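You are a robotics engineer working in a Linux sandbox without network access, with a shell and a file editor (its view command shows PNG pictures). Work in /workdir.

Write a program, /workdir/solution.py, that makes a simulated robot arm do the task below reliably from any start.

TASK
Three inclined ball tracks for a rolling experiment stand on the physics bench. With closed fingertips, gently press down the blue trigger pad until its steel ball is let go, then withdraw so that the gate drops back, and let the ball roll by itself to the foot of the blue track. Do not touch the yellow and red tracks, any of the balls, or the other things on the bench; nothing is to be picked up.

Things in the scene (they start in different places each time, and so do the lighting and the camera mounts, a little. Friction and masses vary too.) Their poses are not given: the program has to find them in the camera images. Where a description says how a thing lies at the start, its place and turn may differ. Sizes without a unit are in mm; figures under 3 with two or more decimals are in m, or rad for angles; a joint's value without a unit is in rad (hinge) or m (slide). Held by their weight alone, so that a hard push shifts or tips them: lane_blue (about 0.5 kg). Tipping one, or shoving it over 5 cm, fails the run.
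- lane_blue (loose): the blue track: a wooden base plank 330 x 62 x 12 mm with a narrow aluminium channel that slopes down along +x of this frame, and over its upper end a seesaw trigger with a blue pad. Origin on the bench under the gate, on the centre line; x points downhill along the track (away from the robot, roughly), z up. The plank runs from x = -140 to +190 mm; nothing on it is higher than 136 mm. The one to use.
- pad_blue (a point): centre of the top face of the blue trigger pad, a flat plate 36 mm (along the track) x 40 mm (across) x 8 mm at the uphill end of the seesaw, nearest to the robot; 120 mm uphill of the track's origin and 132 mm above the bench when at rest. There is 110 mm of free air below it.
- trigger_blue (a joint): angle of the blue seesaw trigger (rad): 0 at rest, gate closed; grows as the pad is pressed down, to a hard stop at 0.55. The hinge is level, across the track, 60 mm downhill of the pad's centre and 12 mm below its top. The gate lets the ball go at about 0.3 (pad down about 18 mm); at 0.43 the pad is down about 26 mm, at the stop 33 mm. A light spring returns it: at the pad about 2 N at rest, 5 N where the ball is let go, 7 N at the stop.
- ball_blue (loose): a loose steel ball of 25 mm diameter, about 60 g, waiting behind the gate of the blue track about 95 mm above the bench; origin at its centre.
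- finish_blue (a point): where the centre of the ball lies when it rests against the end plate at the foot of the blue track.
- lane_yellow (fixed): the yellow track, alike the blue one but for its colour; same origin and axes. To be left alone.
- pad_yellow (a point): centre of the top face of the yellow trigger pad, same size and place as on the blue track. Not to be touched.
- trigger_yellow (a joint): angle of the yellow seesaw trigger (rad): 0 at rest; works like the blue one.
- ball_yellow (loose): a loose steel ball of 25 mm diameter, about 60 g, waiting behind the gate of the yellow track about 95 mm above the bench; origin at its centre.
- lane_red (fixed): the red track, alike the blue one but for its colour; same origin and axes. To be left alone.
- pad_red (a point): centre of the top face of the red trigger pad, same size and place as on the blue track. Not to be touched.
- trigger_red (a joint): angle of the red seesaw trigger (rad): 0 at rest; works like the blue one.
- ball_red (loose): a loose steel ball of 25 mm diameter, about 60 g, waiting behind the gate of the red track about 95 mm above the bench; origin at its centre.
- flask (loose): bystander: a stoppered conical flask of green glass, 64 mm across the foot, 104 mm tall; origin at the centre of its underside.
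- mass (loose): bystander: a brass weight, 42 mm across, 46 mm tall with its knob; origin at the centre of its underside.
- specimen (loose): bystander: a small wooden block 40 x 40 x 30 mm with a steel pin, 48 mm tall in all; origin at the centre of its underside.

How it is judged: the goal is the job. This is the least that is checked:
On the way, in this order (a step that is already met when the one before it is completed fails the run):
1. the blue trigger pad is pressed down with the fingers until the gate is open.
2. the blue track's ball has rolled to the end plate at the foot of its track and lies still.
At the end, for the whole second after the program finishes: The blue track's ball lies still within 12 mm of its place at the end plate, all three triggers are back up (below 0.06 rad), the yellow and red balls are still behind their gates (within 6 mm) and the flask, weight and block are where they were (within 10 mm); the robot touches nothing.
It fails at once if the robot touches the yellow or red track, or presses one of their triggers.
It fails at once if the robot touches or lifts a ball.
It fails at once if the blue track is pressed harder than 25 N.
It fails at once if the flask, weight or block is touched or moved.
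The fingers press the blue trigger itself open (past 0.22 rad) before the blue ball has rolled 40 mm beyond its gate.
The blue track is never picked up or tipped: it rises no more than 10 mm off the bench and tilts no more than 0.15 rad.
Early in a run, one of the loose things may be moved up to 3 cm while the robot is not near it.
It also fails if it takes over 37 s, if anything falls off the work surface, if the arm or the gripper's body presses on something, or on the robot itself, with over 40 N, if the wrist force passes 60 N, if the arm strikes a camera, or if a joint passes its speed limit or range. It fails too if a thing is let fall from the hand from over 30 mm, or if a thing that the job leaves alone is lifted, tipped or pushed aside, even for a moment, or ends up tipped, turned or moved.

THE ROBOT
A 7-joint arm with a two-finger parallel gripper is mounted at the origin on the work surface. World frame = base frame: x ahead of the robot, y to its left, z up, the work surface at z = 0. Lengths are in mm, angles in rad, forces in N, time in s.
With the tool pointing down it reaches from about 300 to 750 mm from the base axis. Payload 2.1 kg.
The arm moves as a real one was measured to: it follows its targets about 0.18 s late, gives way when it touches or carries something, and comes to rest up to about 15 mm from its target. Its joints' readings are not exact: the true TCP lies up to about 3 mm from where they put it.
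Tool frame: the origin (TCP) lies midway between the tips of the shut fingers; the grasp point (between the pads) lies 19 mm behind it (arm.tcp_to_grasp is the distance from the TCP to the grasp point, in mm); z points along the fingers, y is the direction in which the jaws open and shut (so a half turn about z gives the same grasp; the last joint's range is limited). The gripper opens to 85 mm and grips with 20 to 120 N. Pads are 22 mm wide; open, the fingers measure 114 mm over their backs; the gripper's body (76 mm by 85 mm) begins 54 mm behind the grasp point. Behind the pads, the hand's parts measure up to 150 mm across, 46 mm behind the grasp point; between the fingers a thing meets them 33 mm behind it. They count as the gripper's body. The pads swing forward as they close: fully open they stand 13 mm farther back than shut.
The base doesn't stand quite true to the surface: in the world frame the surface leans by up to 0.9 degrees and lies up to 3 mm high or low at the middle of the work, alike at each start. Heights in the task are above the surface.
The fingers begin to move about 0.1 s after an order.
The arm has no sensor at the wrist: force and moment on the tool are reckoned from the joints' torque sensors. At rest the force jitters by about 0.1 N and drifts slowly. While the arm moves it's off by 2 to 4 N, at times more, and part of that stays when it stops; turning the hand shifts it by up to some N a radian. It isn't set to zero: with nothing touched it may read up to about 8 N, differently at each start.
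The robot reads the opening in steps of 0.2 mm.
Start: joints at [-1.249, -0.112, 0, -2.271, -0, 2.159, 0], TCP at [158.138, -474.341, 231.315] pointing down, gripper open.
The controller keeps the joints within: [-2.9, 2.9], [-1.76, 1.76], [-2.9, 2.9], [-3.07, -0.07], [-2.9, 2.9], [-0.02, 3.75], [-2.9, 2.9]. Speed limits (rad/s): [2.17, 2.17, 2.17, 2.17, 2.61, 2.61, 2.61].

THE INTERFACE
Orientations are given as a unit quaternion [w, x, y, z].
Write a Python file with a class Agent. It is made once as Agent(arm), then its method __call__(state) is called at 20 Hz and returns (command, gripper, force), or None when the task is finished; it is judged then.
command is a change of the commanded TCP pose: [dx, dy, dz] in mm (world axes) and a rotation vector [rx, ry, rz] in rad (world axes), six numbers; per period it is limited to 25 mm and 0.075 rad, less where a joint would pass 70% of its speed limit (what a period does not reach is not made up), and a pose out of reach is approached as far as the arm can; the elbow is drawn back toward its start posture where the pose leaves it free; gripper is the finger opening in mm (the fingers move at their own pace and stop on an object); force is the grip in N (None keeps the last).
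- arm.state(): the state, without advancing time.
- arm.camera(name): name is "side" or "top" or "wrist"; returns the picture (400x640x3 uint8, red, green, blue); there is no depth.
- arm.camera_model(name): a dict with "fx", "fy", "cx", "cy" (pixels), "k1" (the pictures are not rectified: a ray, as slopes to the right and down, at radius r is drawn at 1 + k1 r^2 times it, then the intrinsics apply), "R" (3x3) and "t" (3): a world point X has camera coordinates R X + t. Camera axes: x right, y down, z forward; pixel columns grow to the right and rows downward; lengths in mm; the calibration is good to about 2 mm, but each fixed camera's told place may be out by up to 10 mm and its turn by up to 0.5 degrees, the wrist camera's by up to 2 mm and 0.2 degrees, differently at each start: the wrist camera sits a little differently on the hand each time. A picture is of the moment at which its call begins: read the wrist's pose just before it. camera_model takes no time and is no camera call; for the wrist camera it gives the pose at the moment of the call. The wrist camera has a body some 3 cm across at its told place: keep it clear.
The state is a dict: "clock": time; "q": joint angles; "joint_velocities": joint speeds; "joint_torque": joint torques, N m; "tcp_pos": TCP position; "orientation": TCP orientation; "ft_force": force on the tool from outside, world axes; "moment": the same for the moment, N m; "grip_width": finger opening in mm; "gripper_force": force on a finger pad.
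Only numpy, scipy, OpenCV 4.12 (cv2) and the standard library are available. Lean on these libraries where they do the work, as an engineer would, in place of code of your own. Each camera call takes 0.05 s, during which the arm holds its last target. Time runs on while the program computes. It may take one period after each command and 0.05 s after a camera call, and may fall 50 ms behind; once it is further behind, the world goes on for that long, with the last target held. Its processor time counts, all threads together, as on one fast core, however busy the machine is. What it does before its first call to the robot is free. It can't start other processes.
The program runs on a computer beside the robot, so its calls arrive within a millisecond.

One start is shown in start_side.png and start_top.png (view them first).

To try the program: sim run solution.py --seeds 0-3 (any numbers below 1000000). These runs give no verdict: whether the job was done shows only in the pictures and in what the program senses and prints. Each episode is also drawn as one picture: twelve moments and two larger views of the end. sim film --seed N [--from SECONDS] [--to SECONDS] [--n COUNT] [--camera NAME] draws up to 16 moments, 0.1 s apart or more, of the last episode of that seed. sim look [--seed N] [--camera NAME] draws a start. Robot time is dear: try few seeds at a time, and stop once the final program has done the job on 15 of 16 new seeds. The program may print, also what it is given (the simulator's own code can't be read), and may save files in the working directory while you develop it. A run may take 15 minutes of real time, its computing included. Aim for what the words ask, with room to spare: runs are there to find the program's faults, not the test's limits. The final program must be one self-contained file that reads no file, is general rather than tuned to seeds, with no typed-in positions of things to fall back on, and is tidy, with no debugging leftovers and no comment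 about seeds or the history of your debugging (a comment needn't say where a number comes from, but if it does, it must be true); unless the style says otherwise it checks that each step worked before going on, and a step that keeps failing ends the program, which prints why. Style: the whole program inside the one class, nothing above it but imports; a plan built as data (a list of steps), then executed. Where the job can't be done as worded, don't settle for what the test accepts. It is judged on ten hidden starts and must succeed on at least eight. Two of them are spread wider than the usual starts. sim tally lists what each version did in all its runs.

View /workdir/start_side.png

View /workdir/start_top.png

```bash
cd /workdir; ls -la; sim --help; sim run --help; sim look --help; sim film --help; nproc; python3 -c "import cv2,scipy;print(cv2.__version__)"
```

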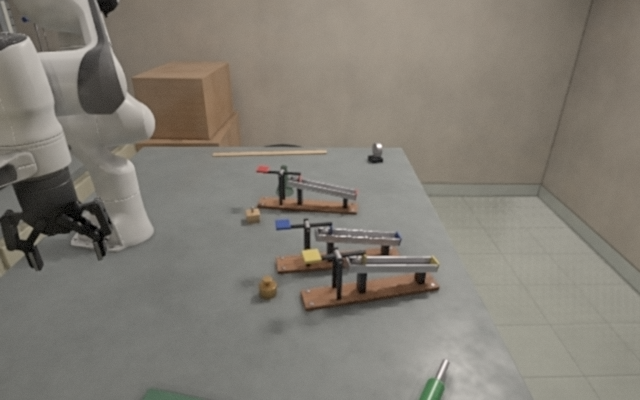

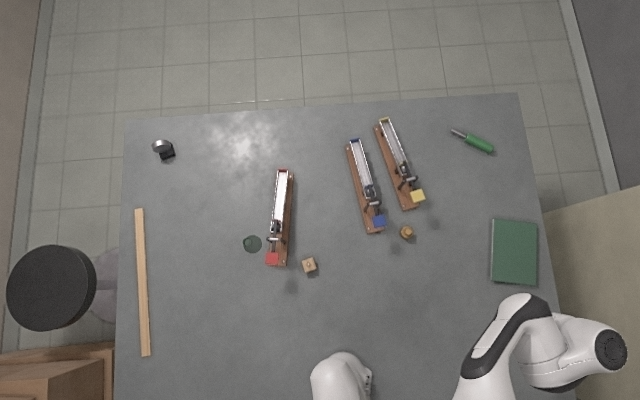

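```text
total 616
drwxr-xr-x  3 agent agent   4096 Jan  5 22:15 .
drwxr-xr-x 23 root  root    4096 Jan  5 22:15 ..
drwxr-xr-x  2 agent agent   4096 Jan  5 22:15 pics
-rw-r--r--  1 agent agent 296374 Jan  1  1970 start_side.png
-rw-r--r--  1 agent agent 315778 Jan  1  1970 start_top.png
usage: sim [-h] {run,look,film,tally} ...

positional arguments:
  {run,look,film,tally}

options:
  -h, --help            show this help message and exit
usage: sim run [-h] [--seeds SEEDS] [--film] program

positional arguments:
  program

options:
  -h, --help     show this help message and exit
  --seeds SEEDS
  --film
usage: sim look [-h] [--seed SEED] [--camera CAMERA]

options:
  -h, --help       show this help message and exit
  --seed SEED
  --camera CAMERA
usage: sim film [-h] [--seed SEED] [--from START] [--to STOP] [--n N]
                [--camera CAMERA]

options:
  -h, --help       show this help message and exit
  --seed SEED
  --from START
  --to STOP
  --n N
  --camera CAMERA
4
4.12.0
```

```bash
cd /workdir; for s in 0 1 2 3 4 5; do sim look --seed $s --camera top; sim look --seed $s --camera side; done; sim look --seed 0 --camera wrist; ls pics; sim tally
```

```text
picture: /workdir/pics/look_1.png
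picture: /workdir/pics/look_2.png
picture: /workdir/pics/look_3.png
picture: /workdir/pics/look_4.png
picture: /workdir/pics/look_5.png
picture: /workdir/pics/look_6.png
picture: /workdir/pics/look_7.png
picture: /workdir/pics/look_8.png
picture: /workdir/pics/look_9.png
picture: /workdir/pics/look_10.png
picture: /workdir/pics/look_11.png
picture: /workdir/pics/look_12.png
picture: /workdir/pics/look_13.png
look_1.png
look_10.png
look_11.png
look_12.png
look_13.png
look_2.png
look_3.png
look_4.png
look_5.png
look_6.png
look_7.png
look_8.png
look_9.png
no runs yet
```

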